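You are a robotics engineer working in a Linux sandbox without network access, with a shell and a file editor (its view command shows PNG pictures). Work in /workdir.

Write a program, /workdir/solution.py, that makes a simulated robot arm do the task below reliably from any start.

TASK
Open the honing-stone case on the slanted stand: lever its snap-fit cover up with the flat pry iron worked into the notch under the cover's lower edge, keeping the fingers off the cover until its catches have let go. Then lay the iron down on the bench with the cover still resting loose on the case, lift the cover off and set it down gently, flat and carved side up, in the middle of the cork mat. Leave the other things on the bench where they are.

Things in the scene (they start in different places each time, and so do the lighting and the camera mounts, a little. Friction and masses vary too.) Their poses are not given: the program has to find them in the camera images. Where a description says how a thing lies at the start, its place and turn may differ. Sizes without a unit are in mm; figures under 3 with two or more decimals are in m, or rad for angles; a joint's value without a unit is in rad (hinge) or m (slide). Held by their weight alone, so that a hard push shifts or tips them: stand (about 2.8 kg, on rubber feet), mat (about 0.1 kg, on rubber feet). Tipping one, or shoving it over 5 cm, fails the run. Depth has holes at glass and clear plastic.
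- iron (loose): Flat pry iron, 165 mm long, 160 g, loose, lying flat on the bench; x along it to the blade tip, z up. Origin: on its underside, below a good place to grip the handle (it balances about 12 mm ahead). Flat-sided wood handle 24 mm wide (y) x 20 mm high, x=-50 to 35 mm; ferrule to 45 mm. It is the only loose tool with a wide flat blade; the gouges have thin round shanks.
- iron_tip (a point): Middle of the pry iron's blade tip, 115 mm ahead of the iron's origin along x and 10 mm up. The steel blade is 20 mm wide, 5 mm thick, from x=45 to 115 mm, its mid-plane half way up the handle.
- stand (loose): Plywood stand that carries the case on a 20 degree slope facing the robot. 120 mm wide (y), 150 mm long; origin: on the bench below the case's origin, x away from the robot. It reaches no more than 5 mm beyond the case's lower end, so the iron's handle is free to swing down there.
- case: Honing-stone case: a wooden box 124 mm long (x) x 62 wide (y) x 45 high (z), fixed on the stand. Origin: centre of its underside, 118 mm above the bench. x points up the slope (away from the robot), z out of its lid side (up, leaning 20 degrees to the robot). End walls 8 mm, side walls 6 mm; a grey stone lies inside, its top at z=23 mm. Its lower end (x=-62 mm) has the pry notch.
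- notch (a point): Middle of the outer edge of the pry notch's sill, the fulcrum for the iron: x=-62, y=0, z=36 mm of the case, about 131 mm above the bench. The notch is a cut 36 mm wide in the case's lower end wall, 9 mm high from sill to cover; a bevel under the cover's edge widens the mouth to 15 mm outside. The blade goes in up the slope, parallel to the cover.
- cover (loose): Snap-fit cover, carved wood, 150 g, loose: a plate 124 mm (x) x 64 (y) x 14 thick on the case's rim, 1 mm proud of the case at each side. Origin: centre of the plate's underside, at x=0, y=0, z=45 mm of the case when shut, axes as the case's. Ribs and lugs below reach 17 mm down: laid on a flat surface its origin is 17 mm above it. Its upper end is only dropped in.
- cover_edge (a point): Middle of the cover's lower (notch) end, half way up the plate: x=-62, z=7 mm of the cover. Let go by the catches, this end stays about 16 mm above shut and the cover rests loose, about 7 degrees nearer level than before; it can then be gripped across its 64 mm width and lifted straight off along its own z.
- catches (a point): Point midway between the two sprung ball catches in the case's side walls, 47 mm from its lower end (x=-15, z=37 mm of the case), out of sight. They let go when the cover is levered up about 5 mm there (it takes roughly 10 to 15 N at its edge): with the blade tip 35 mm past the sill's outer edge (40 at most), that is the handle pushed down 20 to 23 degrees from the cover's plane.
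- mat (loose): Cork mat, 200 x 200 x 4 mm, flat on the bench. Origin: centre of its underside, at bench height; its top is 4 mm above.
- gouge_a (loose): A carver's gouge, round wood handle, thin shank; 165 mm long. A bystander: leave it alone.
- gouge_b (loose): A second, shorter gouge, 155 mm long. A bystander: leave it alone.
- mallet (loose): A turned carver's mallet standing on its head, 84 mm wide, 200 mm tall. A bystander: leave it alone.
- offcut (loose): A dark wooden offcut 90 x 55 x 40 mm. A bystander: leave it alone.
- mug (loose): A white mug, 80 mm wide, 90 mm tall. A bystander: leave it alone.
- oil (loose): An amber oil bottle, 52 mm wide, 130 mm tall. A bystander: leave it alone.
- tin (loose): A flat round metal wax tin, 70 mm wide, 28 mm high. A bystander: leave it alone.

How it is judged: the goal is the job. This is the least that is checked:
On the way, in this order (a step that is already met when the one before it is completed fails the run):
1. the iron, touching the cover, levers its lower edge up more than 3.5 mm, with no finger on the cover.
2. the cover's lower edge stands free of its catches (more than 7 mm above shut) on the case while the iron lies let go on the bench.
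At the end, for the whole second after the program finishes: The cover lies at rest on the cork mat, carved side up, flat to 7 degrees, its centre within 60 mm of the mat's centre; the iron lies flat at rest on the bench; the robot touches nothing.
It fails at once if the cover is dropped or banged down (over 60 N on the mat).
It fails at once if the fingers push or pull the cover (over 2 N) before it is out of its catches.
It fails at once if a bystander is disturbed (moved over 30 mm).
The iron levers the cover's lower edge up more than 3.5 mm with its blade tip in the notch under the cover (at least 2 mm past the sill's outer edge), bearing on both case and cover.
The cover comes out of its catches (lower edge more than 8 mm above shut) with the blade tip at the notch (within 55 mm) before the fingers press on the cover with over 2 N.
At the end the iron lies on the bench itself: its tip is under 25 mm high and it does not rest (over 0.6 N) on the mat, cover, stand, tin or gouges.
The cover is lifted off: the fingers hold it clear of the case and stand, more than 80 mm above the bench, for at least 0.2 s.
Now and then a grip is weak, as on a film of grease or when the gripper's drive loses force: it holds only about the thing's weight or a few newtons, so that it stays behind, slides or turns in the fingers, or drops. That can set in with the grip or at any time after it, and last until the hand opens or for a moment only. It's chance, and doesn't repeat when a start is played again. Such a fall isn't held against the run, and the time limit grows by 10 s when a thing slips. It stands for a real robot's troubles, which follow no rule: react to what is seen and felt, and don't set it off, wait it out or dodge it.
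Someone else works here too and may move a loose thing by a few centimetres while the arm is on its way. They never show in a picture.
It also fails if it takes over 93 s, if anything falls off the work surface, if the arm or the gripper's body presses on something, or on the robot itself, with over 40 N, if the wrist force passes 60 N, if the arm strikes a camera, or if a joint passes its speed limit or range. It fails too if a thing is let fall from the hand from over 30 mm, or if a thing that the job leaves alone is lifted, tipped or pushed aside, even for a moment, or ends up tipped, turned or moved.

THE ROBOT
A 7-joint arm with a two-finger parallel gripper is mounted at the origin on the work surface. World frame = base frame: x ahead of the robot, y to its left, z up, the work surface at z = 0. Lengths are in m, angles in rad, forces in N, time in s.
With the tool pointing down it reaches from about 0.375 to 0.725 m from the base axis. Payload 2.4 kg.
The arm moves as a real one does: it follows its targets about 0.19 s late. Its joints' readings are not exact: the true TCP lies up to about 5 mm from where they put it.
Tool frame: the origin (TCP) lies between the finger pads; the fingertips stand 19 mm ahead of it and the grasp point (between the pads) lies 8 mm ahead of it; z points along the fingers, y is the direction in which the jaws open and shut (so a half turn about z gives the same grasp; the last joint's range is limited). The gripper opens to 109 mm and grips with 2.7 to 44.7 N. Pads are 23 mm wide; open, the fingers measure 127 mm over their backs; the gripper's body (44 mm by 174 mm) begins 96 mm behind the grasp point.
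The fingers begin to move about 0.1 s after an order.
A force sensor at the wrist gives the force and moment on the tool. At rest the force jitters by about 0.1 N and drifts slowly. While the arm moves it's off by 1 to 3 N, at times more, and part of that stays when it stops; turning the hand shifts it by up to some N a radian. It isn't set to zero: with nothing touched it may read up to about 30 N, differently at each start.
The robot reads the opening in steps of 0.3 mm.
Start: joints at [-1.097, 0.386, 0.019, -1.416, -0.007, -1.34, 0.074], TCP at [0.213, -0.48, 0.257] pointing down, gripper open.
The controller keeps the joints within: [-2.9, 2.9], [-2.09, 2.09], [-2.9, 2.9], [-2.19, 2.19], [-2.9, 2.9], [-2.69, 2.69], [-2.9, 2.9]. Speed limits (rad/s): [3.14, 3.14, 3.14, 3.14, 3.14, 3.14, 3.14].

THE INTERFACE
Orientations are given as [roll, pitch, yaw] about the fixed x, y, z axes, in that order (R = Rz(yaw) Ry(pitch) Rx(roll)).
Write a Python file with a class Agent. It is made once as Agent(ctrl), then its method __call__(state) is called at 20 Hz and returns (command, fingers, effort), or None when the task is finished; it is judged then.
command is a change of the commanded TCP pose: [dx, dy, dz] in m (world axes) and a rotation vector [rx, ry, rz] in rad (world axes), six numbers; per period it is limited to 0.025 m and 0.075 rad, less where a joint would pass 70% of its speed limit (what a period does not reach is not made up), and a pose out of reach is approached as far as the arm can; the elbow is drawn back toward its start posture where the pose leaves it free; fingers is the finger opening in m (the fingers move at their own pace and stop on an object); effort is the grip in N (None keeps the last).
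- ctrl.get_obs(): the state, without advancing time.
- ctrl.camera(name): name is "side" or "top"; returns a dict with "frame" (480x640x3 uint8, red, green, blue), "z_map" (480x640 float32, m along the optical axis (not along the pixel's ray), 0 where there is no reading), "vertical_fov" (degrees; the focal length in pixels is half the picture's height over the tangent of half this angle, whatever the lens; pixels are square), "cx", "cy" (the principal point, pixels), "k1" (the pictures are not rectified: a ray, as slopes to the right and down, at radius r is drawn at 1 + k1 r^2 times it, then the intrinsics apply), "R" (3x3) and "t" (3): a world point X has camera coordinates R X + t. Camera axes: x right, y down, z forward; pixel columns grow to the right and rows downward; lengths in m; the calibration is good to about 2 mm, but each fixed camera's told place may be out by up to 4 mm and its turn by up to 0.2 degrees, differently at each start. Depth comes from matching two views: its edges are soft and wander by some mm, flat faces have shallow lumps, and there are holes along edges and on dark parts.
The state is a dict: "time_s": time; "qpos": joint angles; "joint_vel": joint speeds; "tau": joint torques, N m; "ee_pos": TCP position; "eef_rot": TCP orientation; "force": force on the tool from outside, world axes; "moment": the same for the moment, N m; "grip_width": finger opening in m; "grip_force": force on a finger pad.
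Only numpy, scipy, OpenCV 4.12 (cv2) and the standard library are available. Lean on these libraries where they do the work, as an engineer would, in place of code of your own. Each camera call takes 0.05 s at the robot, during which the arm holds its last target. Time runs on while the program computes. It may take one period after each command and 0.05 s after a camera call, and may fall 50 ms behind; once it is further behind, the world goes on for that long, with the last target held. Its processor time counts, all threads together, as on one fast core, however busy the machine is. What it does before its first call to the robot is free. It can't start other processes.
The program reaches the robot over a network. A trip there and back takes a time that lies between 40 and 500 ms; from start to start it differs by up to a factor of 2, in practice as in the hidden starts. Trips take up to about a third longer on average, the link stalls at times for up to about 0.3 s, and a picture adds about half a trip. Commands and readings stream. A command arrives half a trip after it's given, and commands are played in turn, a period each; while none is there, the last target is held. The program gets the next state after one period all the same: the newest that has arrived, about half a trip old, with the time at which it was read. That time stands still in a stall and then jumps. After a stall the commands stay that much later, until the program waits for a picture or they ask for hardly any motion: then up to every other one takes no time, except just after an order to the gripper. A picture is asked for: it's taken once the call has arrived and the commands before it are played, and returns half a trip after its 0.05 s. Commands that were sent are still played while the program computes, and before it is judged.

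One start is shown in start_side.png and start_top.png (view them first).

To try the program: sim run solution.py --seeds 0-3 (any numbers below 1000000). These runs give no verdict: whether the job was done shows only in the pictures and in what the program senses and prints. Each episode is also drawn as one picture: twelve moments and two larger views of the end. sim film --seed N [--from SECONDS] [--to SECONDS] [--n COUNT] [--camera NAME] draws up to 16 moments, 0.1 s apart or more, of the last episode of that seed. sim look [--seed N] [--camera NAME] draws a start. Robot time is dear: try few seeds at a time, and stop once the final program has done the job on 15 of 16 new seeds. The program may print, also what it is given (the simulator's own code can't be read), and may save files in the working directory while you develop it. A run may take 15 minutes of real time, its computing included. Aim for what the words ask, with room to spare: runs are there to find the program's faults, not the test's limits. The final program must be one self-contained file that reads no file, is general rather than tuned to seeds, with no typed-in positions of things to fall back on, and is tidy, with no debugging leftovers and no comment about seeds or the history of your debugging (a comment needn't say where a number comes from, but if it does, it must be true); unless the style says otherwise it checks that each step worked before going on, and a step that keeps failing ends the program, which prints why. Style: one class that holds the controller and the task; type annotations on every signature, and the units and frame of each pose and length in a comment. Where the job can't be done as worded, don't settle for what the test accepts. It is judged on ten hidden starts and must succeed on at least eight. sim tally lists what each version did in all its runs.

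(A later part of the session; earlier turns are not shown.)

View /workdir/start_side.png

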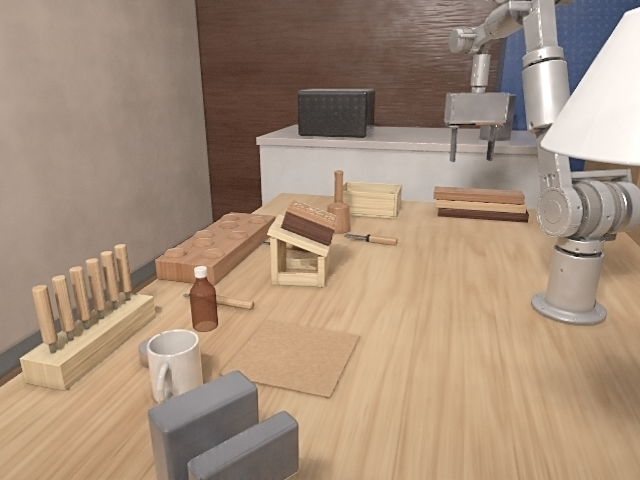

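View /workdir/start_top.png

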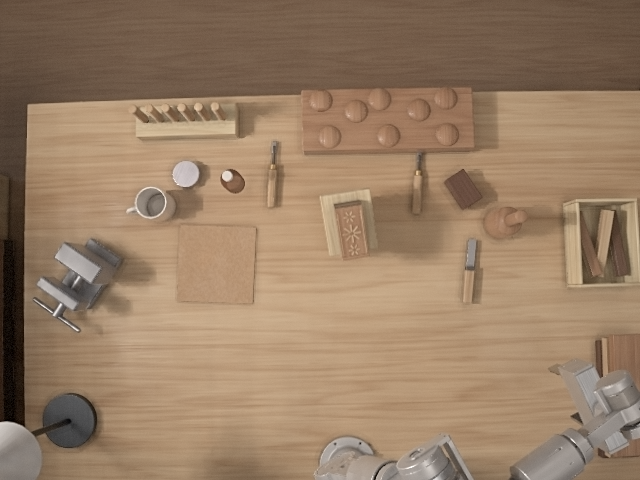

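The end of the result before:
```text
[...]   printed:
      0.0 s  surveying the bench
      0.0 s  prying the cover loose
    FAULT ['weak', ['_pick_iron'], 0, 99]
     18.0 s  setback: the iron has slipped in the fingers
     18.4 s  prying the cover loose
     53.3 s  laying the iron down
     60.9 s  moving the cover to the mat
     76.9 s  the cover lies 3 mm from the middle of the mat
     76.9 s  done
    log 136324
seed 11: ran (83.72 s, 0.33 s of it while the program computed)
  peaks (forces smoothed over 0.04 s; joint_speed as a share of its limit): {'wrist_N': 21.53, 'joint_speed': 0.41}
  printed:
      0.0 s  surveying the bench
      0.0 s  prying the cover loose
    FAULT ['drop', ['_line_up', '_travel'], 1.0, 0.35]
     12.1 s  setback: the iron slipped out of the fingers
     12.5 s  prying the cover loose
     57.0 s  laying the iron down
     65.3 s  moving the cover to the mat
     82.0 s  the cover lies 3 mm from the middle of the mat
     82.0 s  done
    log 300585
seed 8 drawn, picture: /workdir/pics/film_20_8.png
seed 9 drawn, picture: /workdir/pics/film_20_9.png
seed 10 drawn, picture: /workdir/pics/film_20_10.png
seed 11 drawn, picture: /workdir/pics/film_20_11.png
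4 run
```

```bash
cd /workdir; python3 an.py 257773 pm | cut -c1-150 | awk '$1>26' | grep -v settle| head -90; echo; python3 an.py 300585 p | cut -c1-130 | awk '$1>10 && $1<45'| grep -v settle; echo; python3 an.py 172042 pm | cut -c1-150| awk '$1>44' | grep -v settle; python3 an.py 257773 v
```

View /workdir/pics/a.png

View /workdir/pics/film_20_8.png

```text
27.45 _wait [531.6  31.3 101.1] [-0.2  1.1 -0.2] w24.0 g3 held [-8.9 -0.  29.5] 19.6 ao [-0.3 -2.   2.2] so [-1.3  0.2 -7.9]
27.85 _pry_cover/_withdraw/_move [532.3  31.2 100.1] [-0.   1.  -0.3] w24.0 g3 held [-8.9 -0.  29.5] 19.6 ao [-0.3 -2.   2.2] so [-1.3  0.2 -7.9]
30.64 _pry_cover/_lay_iron_down/_travel/_move [464.7  41.3  91.9] [ 0.3 -0.  -0.3] w24.0 g3 held [-8.9 -0.  29.5] 19.6 ao [-0.3 -2.   2.2] so [-1.3  0
31.27 _wait [463.2  40.9 117.4] [-1.   0.5 -0.5] w7.7 g0 held [-8.9 -0.  29.5] 19.6 ao [-0.3 -2.   2.2] so [-1.3  0.2 -7.9]
31.68 _pry_cover/_fetch_iron/_locate_iron/_search/_stand_back/_move [465.5  47.4 162.3] [-0.2  0.6 -0.6] w29.6 g0 held [-8.9 -0.  29.5] 19.6 ao [-0.3 
33.67 _pry_cover/_fetch_iron/_take_iron_from_notch/_travel/_move [299.9  30.6 260.2] [-0.1  0.2 -0.5] w64.0 g0 held [-8.9 -0.  29.5] 19.6 ao [-0.3 -2.
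35.86 _pry_cover/_fetch_iron/_take_iron_from_notch/_move [513.6  40.5 165.1] [-0.4  0.1 -0.3] w64.0 g0 held [-8.9 -0.  29.5] 19.6 ao [-0.3 -2.   2.2] 
37.61 _pry_cover/_fetch_iron/_take_iron_from_notch/_grip/_wait [520.7  43.7 116. ] [ 0.   0.  -0.4] w64.0 g0 held [-8.9 -0.  29.5] 19.6 ao [-0.3 -2.  
38.51 _pry_cover/_fetch_iron/_take_iron_from_notch/_withdraw/_move [520.4  44.3 115.2] [-1.  -0.1 -0.2] w25.0 g41 held [-6.2  0.  24.9] 20.0 ao [-0.3 
41.35 _pry_cover/_line_up/_travel/_move [458.6  43.2  95.7] [ 0.   0.1 -2.5] w24.7 g42 held [-6.2  0.  24.9] 20.0 ao [-0.3 -2.   2.2] so [-1.3  0.2 -7
42.40 _pry_cover/_line_up/_move_blade/_move [450.5  41.1 130.1] [-0.3  0.4 -2.3] w24.7 g42 held [-8.1  0.  25.6] 20.0 ao [-1.  -6.5  2.2] so [-1.5  0.
44.21 _pry_cover/_line_up/_probe [484.4  31.9 141.3] [-0.1  0.  -2.5] w24.7 g42 held [-8.1  0.  25.6] 20.0 ao [-1.  -6.5  2.2] so [-1.5  0.2 -7.7]
45.46 _pry_cover/_line_up/_probe/_back_off [486.7  31.5 135.8] [ 0.1  0.  -0.6] w24.7 g42 held [-8.1  0.  25.6] 20.0 ao [-1.  -6.5  2.2] so [-1.5  0.2
45.51 _pry_cover/_line_up/_move_blade/_move [486.8  31.5 135.5] [-0.5  0.1 -0.7] w24.7 g42 held [-7.4  0.  25.5] 20.8 ao [-1.  -6.5  2.2] so [-1.5  0.
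47.35 _pry_cover/_insert/_mean_force [480.5  31.2 112.9] [-0.2  0.2 -2. ] w24.7 g42 held [-7.4  0.  25.5] 20.8 ao [-1.  -6.5  2.2] so [-1.5  0.2 -7.7]
47.55 _pry_cover/_insert [480.5  31.9 112.9] [-0.  -0.4 -2. ] w24.7 g42 held [-7.4  0.  25.5] 20.8 ao [-1.  -6.5  2.2] so [-1.5  0.2 -7.7]
50.86 _pry_cover/_insert/_wait [513.6  29.5 125.3] [-0.6  0.2 -2.8] w24.7 g42 held [-7.4  0.  25.5] 20.8 ao [-1.  -6.5  2.2] so [-1.5  0.2 -7.7]
51.20 _pry_cover/_lever/_mean_force [517.3  28.9 126.6] [-0.4  0.1 -2.4] w24.7 g42 held [-7.4  0.  25.5] 20.8 ao [-1.  -6.5  2.2] so [-1.5  0.2 -7.7]
51.41 _pry_cover/_lever [517.5  28.9 126.7] [-0.4 -0.4 -2.6] w24.7 g42 held [-7.4  0.  25.5] 20.8 ao [-1.  -6.5  2.2] so [-1.5  0.2 -7.7]
55.91 _pry_cover/_lever/_wait [529.2  27.1  96.1] [-2.9  0.7  0.8] w23.7 g44 held [-7.4  0.  25.5] 20.8 ao [-1.  -6.5  2.2] so [-1.5  0.2 -7.7]
56.36 _pry_cover/_withdraw/_move [530.5  27.   94.6] [-4.9  1.9  1.6] w23.7 g44 held [-7.4  0.  25.5] 20.8 ao [-1.  -6.5  2.2] so [-1.5  0.2 -7.7]
59.84 _stow_iron/_lay_iron_down/_travel/_move [459.3  39.   93.6] [-0.2  0.3 -2.6] w23.7 g44 held [-7.4  0.  25.5] 20.8 ao [-1.  -6.5  2.2] so [-1.5  
62.41 _stow_iron/_lay_iron_down/_lower_onto/_mean_force [475.4 143.4  53.4] [-0.3  0.3 -2.7] w23.7 g44 held [-7.4  0.  25.5] 20.8 ao [-1.  -6.5  2.2] 
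62.61 _stow_iron/_lay_iron_down/_lower_onto/_move [475.  143.3  53.2] [-0.3  0.2 -2.5] w23.7 g44 held [-7.4  0.  25.5] 20.8 ao [-1.  -6.5  2.2] so [-1
64.05 _stow_iron/_lay_iron_down/_lower_onto [475.2 143.3  28.4] [-0.7 -0.1 -2.7] w23.7 g44 held [-7.4  0.  25.5] 20.8 ao [-1.  -6.5  2.2] so [-1.5  0.
64.51 _stow_iron/_lay_iron_down/_lower_onto/_back_off [475.  143.3  27.6] [0.1 0.3 0.7] w23.7 g44 held [-7.4  0.  25.5] 20.8 ao [-1.  -6.5  2.2] so [-
64.56 _stow_iron/_lay_iron_down/_lower_onto/_wait [475.  143.2  27.4] [0.9 0.7 2.8] w23.7 g44 held [-7.4  0.  25.5] 20.8 ao [-1.  -6.5  2.2] so [-1.5 
64.86 _stow_iron/_lay_iron_down/_release [474.9 142.8  27.1] [1.2 0.9 5.3] w23.7 g44 held [-7.4  0.  25.5] 20.8 ao [-1.  -6.5  2.2] so [-1.5  0.2 -7.7
65.30 _stow_iron/_lay_iron_down/_move [474.6 141.7  27.3] [-0.4  0.4 -1. ] w56.6 g0 held [-7.4  0.  25.5] 20.8 ao [-1.  -6.5  2.2] so [-1.5  0.2 -7.7]
65.81 _stow_iron/_search/_stand_back/_move [474.7 141.8  49.7] [-0.3  0.5 -1. ] w64.0 g0 held [-7.4  0.  25.5] 20.8 ao [-1.  -6.5  2.2] so [-1.5  0.2 
67.70 _move_cover/_fetch_cover/_travel/_move [287.4  85.5 260. ] [-0.2  0.4 -0.7] w64.0 g0 held [-7.4  0.  25.5] 20.8 ao [-1.  -6.5  2.2] so [-1.5  0.
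70.69 _move_cover/_fetch_cover/_move [621.2  10.1 229.3] [-0.5 -0.1 -0.3] w100.0 g0 held [-7.4  0.  25.5] 20.8 ao [-1.  -6.5  2.2] so [-1.5  0.2 -7.7]
72.72 _move_cover/_fetch_cover/_grip/_wait [630.9   8.6 186.8] [-0.2 -0.1 -0.8] w100.0 g0 held [-7.4  0.  25.5] 20.8 ao [-1.  -6.5  2.2] so [-1.5  0.2
73.58 _move_cover/_fetch_cover/_move [632.2  14.5 186.2] [-0.6  5.8  2.5] w63.8 g30 held [-0.4  0.  16.2] -0.1 ao [-1.  -6.5  2.2] so [-1.5  0.2 -7.7]
74.92 _move_cover/_set_cover_down/_travel/_move [621.6   8.2 228.2] [-0.1 -0.8 -2.4] w63.8 g30 held [-0.4  0.  16.2] -0.1 ao [-1.  -6.5  2.2] so [-1.5
77.33 _move_cover/_set_cover_down/_lower_onto/_mean_force [ 605.3 -157.    74.6] [-0.3  0.6 -1.9] w63.8 g30 held [-0.4  0.  16.2] -0.1 ao [-1.  -6.5  
77.72 _move_cover/_set_cover_down/_lower_onto/_move [ 605.3 -156.4   74.1] [-0.3  0.4 -2. ] w63.8 g30 held [-0.4  0.  16.2] -0.1 ao [-1.  -6.5  2.2] s
78.67 _move_cover/_set_cover_down/_lower_onto/_move/_back_off [ 605.1 -156.3   52.3] [-0.9  0.2  5.6] w63.8 g30 held [-0.4  0.  16.2] -0.1 ao [-1.  -6
78.72 _move_cover/_set_cover_down/_lower_onto/_back_off [ 605.1 -156.4   52.2] [-3.2  0.6 12.3] w63.8 g30 held [-0.4  0.  16.2] -0.1 ao [-1.  -6.5  2.
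78.78 _move_cover/_set_cover_down/_lower_onto/_wait [ 605.1 -156.3   52. ] [-5.7  1.1 17.8] w63.8 g30 held [-0.4  0.  16.2] -0.1 ao [-1.  -6.5  2.2] s
79.12 _move_cover/_set_cover_down/_release [ 605.5 -156.4   52.3] [-1.2  0.2  9.5] w63.8 g30 held [-0.4  0.  16.2] -0.1 ao [-1.  -6.5  2.2] so [-1.5  
79.47 _move_cover/_check_cover/_search/_stand_back/_move [ 605.2 -156.3   51.7] [-0.8  0.3 -0.9] w85.4 g0 held [-0.4  0.  16.2] -0.1 ao [-1.  -6.5  2.
81.83 _move_cover/_check_cover/_search/_stand_back/_move [290.5 -76.6 259.9] [-0.1  0.  -0.6] w90.0 g0 held [-0.4  0.  16.2] -0.1 ao [-1.  -6.5  2.2] 
84.35 _wait [239.2 179.4 259.9] [-0.8  0.4 -0.6] w90.0 g0 held [-0.4  0.  16.2] -0.1 ao [-1.  -6.5  2.2] so [-1.5  0.2 -7.7]
84.80 _move_cover/_fetch_cover/_search/_stand_back/_move [239.7 178.7 259.9] [-0.8  0.1 -0.1] w90.0 g0 held [-0.4  0.  16.2] -0.1 ao [-1.  -6.5  2.2] 
87.71 _wait [290.8 -76.3 260. ] [-0.5 -0.  -0.4] w100.0 g0 held [-0.4  0.  16.2] -0.1 ao [-1.  -6.5  2.2] so [-1.5  0.2 -7.7]
88.24 _move_cover/_fetch_cover/_search/_stand_back/_move [290.5 -76.3 260. ] [-0.4  0.  -0.5] w100.0 g0 held [-0.4  0.  16.2] -0.1 ao [-1.  -6.5  2.2]
90.72 _wait [239.2 179.3 259.9] [-0.3  0.2 -0.3] w100.0 g0 held [-0.4  0.  16.2] -0.1 ao [-1.  -6.5  2.2] so [-1.5  0.2 -7.7]
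91.28 _move_cover/_fetch_cover/_search/_stand_back/_move [239.5 179.2 259.9] [-1.1  0.2 -0.4] w100.0 g0 held [-0.4  0.  16.2] -0.1 ao [-1.  -6.5  2.2]
94.07 _wait [290.9 -76.3 260. ] [-0.1  0.4 -0.7] w100.0 g0 held [-0.4  0.  16.2] -0.1 ao [-1.  -6.5  2.2] so [-1.5  0.2 -7.7]
94.47  [290.5 -76.4 260. ] [-0.1 -0.  -0.7] w100.0 g0 held [-0.4  0.  16.2] -0.1 ao [-1.  -6.5  2.2] so [-1.5  0.2 -7.7]
30.6 4 COVER_SIDE 0.97 [0.4 1. ] 3.4
31.7 5 COVER_SIDE 0.95 [0.4 1. ] 3.4
33.7 6 WHOLE_BLADE 0.59 [-377.    -4.1] 49.5
33.7 6 WHOLE_BLADE 0.61 [-0.1  2. ] 3.4
33.7 6 BLADE_ROOT 0.83 [ -4.7 -14.3] -14.3
42.4 7 CARVING 0.62 [-50.1  15.2] -10.3
42.4 7 CARVING 0.71 [0. 0.] 1.7
42.4 7 CARVING 0.74 [0. 0.] -0.6
42.4 8 CASE_SIDE 0.98 [-4. -7.] -0.0
42.4 8 CASE_SIDE 0.98 [0.  0.3] -0.0
42.4 7 BLADE_END 0.90 [-2.  5.] 0.0
42.4 7 BLADE_END 0.90 [ 0.  -0.4] 0.0
56.4 9 COVER_SIDE 0.90 [3.1 1.3] -3.9
59.8 10 COVER_SIDE 0.92 [2.6 1.4] -2.5
67.7 11 WHOLE_BLADE 0.95 [121.5 169.8] 18.0
67.7 11 WHOLE_BLADE 0.96 [ 1. -0.] -1.1
67.7 11 MAT 0.65 [-0.  0.] -2.5
67.7 12 CARVING 0.68 [-0.  0.] 0.0
67.7 12 CARVING 0.73 [ 0.6 -0.6] 0.0
67.7 13 CASE_SIDE 0.98 [-4. -7.] -0.0
67.7 13 CASE_SIDE 0.98 [-0.3  0.3] -0.0
70.7 14 CASE_SIDE 0.98 [-4. -7.] -0.0
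70.7 14 CASE_SIDE 0.98 [0.  0.3] -0.0
77.3 15 MAT 0.39 [ 3.5 73.7] -15.3
81.8 16 CARVING 0.14 [ 32.5 -23.1] -17.9
81.8 16 CARVING 0.14 [-0.   0.6] 1.7
81.8 16 CARVING 0.28 [-8.6 27.3] -7.2
81.8 16 CARVING 0.31 [ 1.2 -0. ] -0.9
81.8 16 CARVING 0.31 [-136.  128.] -90.0
81.8 16 CARVING 0.34 [ 0. -0.] 0.9
84.3 17 CARVING 0.15 [ 32.5 -23.1] -17.9
84.3 17 CARVING 0.15 [-0.   0.6] 0.9
84.3 17 CARVING 0.28 [-4.7 26.8] -7.2
84.3 17 CARVING 0.31 [0. 0.] -0.9
84.3 17 CARVING 0.31 [-172.1  233.4] -54.0
84.3 17 CARVING 0.33 [ 0.6 -0.6] 0.0
84.8 18 CARVING 0.25 [-4. 58.] 0.0
84.8 18 CARVING 0.02 [-2.   4.1] 3.4
84.8 18 CARVING 0.28 [-6.7 27. ] -7.2

10.36 _pry_cover/_line_up/_travel/_move [458.8 236.   62.4] [ 0.6 -0.3 -1.5] w23.7 g44 held [ 2.4  0.  29.7] 38.0 ao [0.  0.  2.3]
12.07 _wait [341.2  85.1 123.7] [-0.4  0.2  0.1] w8.4 g0 held [ 2.4  0.  29.7] 38.0 ao [0.  0.  2.3] so [0. 0. 0.]
12.51 _pry_cover/_fetch_iron/_locate_iron/_search/_stand_back/_move [339.3  80.9 107.1] [-0.2 -0.2  0.1] w33.4 g0 held [ 2.4  0.  
14.36 _pry_cover/_fetch_iron/_pick_iron/_travel/_move [291.8  69.  259.8] [0.4 0.5 0.2] w64.0 g0 held [ 2.4  0.  29.7] 38.0 ao [0.
16.68 _pry_cover/_fetch_iron/_pick_iron/_move [380.3 113.5  54.3] [0.1 0.  0.3] w64.0 g0 held [ 2.4  0.  29.7] 38.0 ao [0.  0.  2.
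17.88 _pry_cover/_fetch_iron/_pick_iron/_probe [379.9 114.   27.2] [0.7 0.1 0.5] w64.0 g0 held [ 2.4  0.  29.7] 38.0 ao [0.  0.  2
18.93 _pry_cover/_fetch_iron/_pick_iron/_probe/_back_off [379.9 114.   21.1] [-0.2  0.4  5.4] w64.0 g2 held [ 2.4  0.  29.7] 38.0 
18.98 _pry_cover/_fetch_iron/_pick_iron/_move [379.9 114.1  21. ] [-0.4  0.1 10.5] w64.0 g5 held [ 2.4  0.  29.7] 38.0 ao [0.  0. 
19.23 _pry_cover/_fetch_iron/_pick_iron/_grip/_wait [379.9 114.1  21. ] [-1.2 -0.1 21.2] w64.0 g10 held [ 2.4  0.  29.7] 38.0 ao [
20.03 _pry_cover/_fetch_iron/_pick_iron/_move [379.1 113.8  23.8] [ 0.4 -0.7 -1.6] w23.7 g44 held [-11.    0.   21.8] 0.2 ao [0. 0
20.77 _pry_cover/_fetch_iron/_lay_iron_down/_travel/_move [379.6 114.5  56.8] [-1.   0.2 -1.6] w23.7 g44 held [-11.    0.   21.8] 
23.18 _pry_cover/_fetch_iron/_lay_iron_down/_lower_onto/_mean_force [349.3 205.3  54. ] [ 0.1 -0.2 -1.3] w23.7 g44 held [-11.    0
23.38 _pry_cover/_fetch_iron/_lay_iron_down/_lower_onto/_move [348.8 205.   53.6] [ 0.5 -0.1 -1.7] w23.7 g44 held [-11.    0.   21
24.27 _pry_cover/_fetch_iron/_lay_iron_down/_lower_onto/_move/_back_off [349.8 205.6  36.6] [-1.7 -1.2  2.7] w23.7 g44 held [-11. 
24.33 _pry_cover/_fetch_iron/_lay_iron_down/_lower_onto [351.5 206.6  35. ] [-0.3 -0.4  4.2] w23.7 g44 held [-11.    0.   21.8] 0.
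25.64 _pry_cover/_fetch_iron/_lay_iron_down/_lower_onto/_back_off [350.5 205.9  30.4] [-0.4 -0.4  4.5] w23.7 g44 held [-11.    0. 
25.68 _pry_cover/_fetch_iron/_lay_iron_down/_lower_onto/_wait [350.6 205.9  30.1] [-0.6 -0.2  4.8] w23.7 g44 held [-11.    0.   21
25.98 _pry_cover/_fetch_iron/_lay_iron_down/_release [350.6 205.9  29.1] [0.9 0.4 3.4] w23.7 g44 held [-11.    0.   21.8] 0.2 ao [
26.48 _pry_cover/_fetch_iron/_lay_iron_down/_move [349.6 205.2  31. ] [0.1 0.4 0.5] w56.6 g0 held [-11.    0.   21.8] 0.2 ao [0. 0
26.98 _pry_cover/_fetch_iron/_locate_iron/_travel/_move [350.6 205.2  45.5] [ 0.5  0.3 -0.5] w64.0 g0 held [-11.    0.   21.8] 0.2
28.44 _pry_cover/_fetch_iron/_pick_iron/_travel/_move [275.  200.1 160.1] [0.3 0.2 0.1] w64.0 g0 held [-11.    0.   21.8] 0.2 ao [
30.68 _pry_cover/_fetch_iron/_pick_iron/_move [352.1 207.   57.3] [0.8 0.5 0.3] w64.0 g0 held [-11.    0.   21.8] 0.2 ao [0. 0. 2.
31.87 _pry_cover/_fetch_iron/_pick_iron/_probe [351.9 206.9  30.2] [1.  0.2 0. ] w64.0 g0 held [-11.    0.   21.8] 0.2 ao [0. 0. 2
32.88 _pry_cover/_fetch_iron/_pick_iron/_probe/_back_off [351.8 206.9  24. ] [1.7 1.2 4.3] w64.0 g2 held [-11.    0.   21.8] 0.2 a
32.92 _pry_cover/_fetch_iron/_pick_iron/_move [351.8 206.9  23.9] [1.8 1.6 6.1] w64.0 g3 held [-11.    0.   21.8] 0.2 ao [0. 0. 2.
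33.17 _pry_cover/_fetch_iron/_pick_iron/_grip/_wait [351.7 206.9  23.8] [3.5 2.1 8.8] w64.0 g4 held [-11.    0.   21.8] 0.2 ao [0.
34.12 _pry_cover/_fetch_iron/_pick_iron/_move [351.9 206.9  26.8] [ 0.3 -0.1 -1.3] w23.7 g44 held [ 2.2  0.  30. ] 38.0 ao [0.  0.
34.73 _pry_cover/_line_up/_travel/_move [351.4 206.2  48.1] [ 0.6  1.1 -2.5] w23.7 g44 held [ 2.2  0.  30. ] 38.0 ao [0.  0.  1.8]
37.12 _pry_cover/_line_up/_move_blade/_move [339.2  80.3 106.3] [ 0.1  0.2 -1.7] w23.7 g44 held [-2.5  0.  33.7] 38.0 ao [0.3 1.6 
39.77 _pry_cover/_line_up/_probe [365.9  76.5 146.4] [ 0.1 -0.1 -1.2] w23.7 g44 held [-2.5  0.  33.7] 38.0 ao [0.3 1.6 1.8] so [ 9
41.53 _pry_cover/_line_up/_probe/_back_off [368.3  75.9 139. ] [-0.8 -0.1  1.3] w23.7 g44 held [-2.5  0.  33.7] 38.0 ao [0.3 1.6 1
41.58 _pry_cover/_line_up/_move_blade/_move [368.4  75.9 138.8] [-0.6  0.   1.8] w23.7 g44 held [ 0.4  0.  31.9] 40.0 ao [0.3 1.6 
43.58 _pry_cover/_insert/_mean_force [359.8  77.2 117.4] [ 0.2 -0.7 -1.6] w23.7 g44 held [ 0.4  0.  31.9] 40.0 ao [0.3 1.6 1.8] so
43.77 _pry_cover/_insert [359.9  77.8 117.4] [ 0.2 -0.2 -1.6] w23.7 g44 held [ 0.4  0.  31.9] 40.0 ao [0.3 1.6 1.8] so [ 9.7 -2.  

44.52 _move_cover/_set_cover_down/_travel/_move [578.8  69.4 221.2] [ 0.7  0.4 -2.8] w63.8 g30 held [ 0.6  0.  15.7] 0.1 ao [-0.1  1.   2.6] so [-2.3 
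46.38 _wait [434.3 245.5 131.6] [ 2.2 -0.1  1.1] w43.6 g0 held [ 0.6  0.  15.7] 0.1 ao [-0.1  1.   2.6] so [-2.3 -0.3  1.3]
46.77 _move_cover/_fetch_cover/_search/_stand_back/_move [433.8 243.9  77.4] [1.4 0.4 0.1] w25.2 g0 held [ 0.6  0.  15.7] 0.1 ao [-0.1  1.   2.6] so [
48.98 _move_cover/_fetch_cover/_travel/_move [261.9 146.6 258.9] [ 1.2  0.2 -0.3] w100.0 g0 held [ 0.6  0.  15.7] 0.1 ao [-0.1  1.   2.6] so [-2.3 -0.
51.52 _move_cover/_fetch_cover/_move [411.  253.5  84.9] [ 1.2  0.7 -0.1] w100.0 g0 held [ 0.6  0.  15.7] 0.1 ao [-0.1  1.   2.6] so [-2.3 -0.3  1.3]
53.37 _move_cover/_fetch_cover/_grip/_wait [410.8 253.3  39.8] [ 1.6  0.4 -0.3] w100.0 g0 held [ 0.6  0.  15.7] 0.1 ao [-0.1  1.   2.6] so [-2.3 -0.3 
54.23 _move_cover/_fetch_cover/_move [410.5 253.2  39.5] [1.8 0.8 0.2] w63.8 g30 held [ 0.1  0.  16. ] 0.1 ao [-0.1  1.   2.6] so [-2.3 -0.3  1.3]
55.57 _wait [410.9 253.4  86.1] [ 2.1  0.2 -2.3] w63.8 g30 held [ 0.1  0.  16. ] 0.1 ao [-0.1  1.   2.6] so [-2.3 -0.3  1.3]
56.77  [410.8 253.3  99.7] [ 1.4  0.6 -1.6] w63.8 g30 held [ 0.1  0.  16. ] 0.1 ao [-0.1  1.   2.6] so [-2.3 -0.3  1.3]
49.0 10 CARVING 0.15 [ 46. -60.] -0.0
49.0 10 CARVING 0.07 [-4.4 -3.9] -3.4
49.0 10 CARVING 0.67 [-23.   11.3] 25.2
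49.0 10 CARVING 0.79 [-0.6 -0.6] 0.9
49.0 11 CASE_SIDE 0.97 [-1.  2.] -0.0
49.0 11 CASE_SIDE 0.97 [-0.6  0.3] -0.0
```

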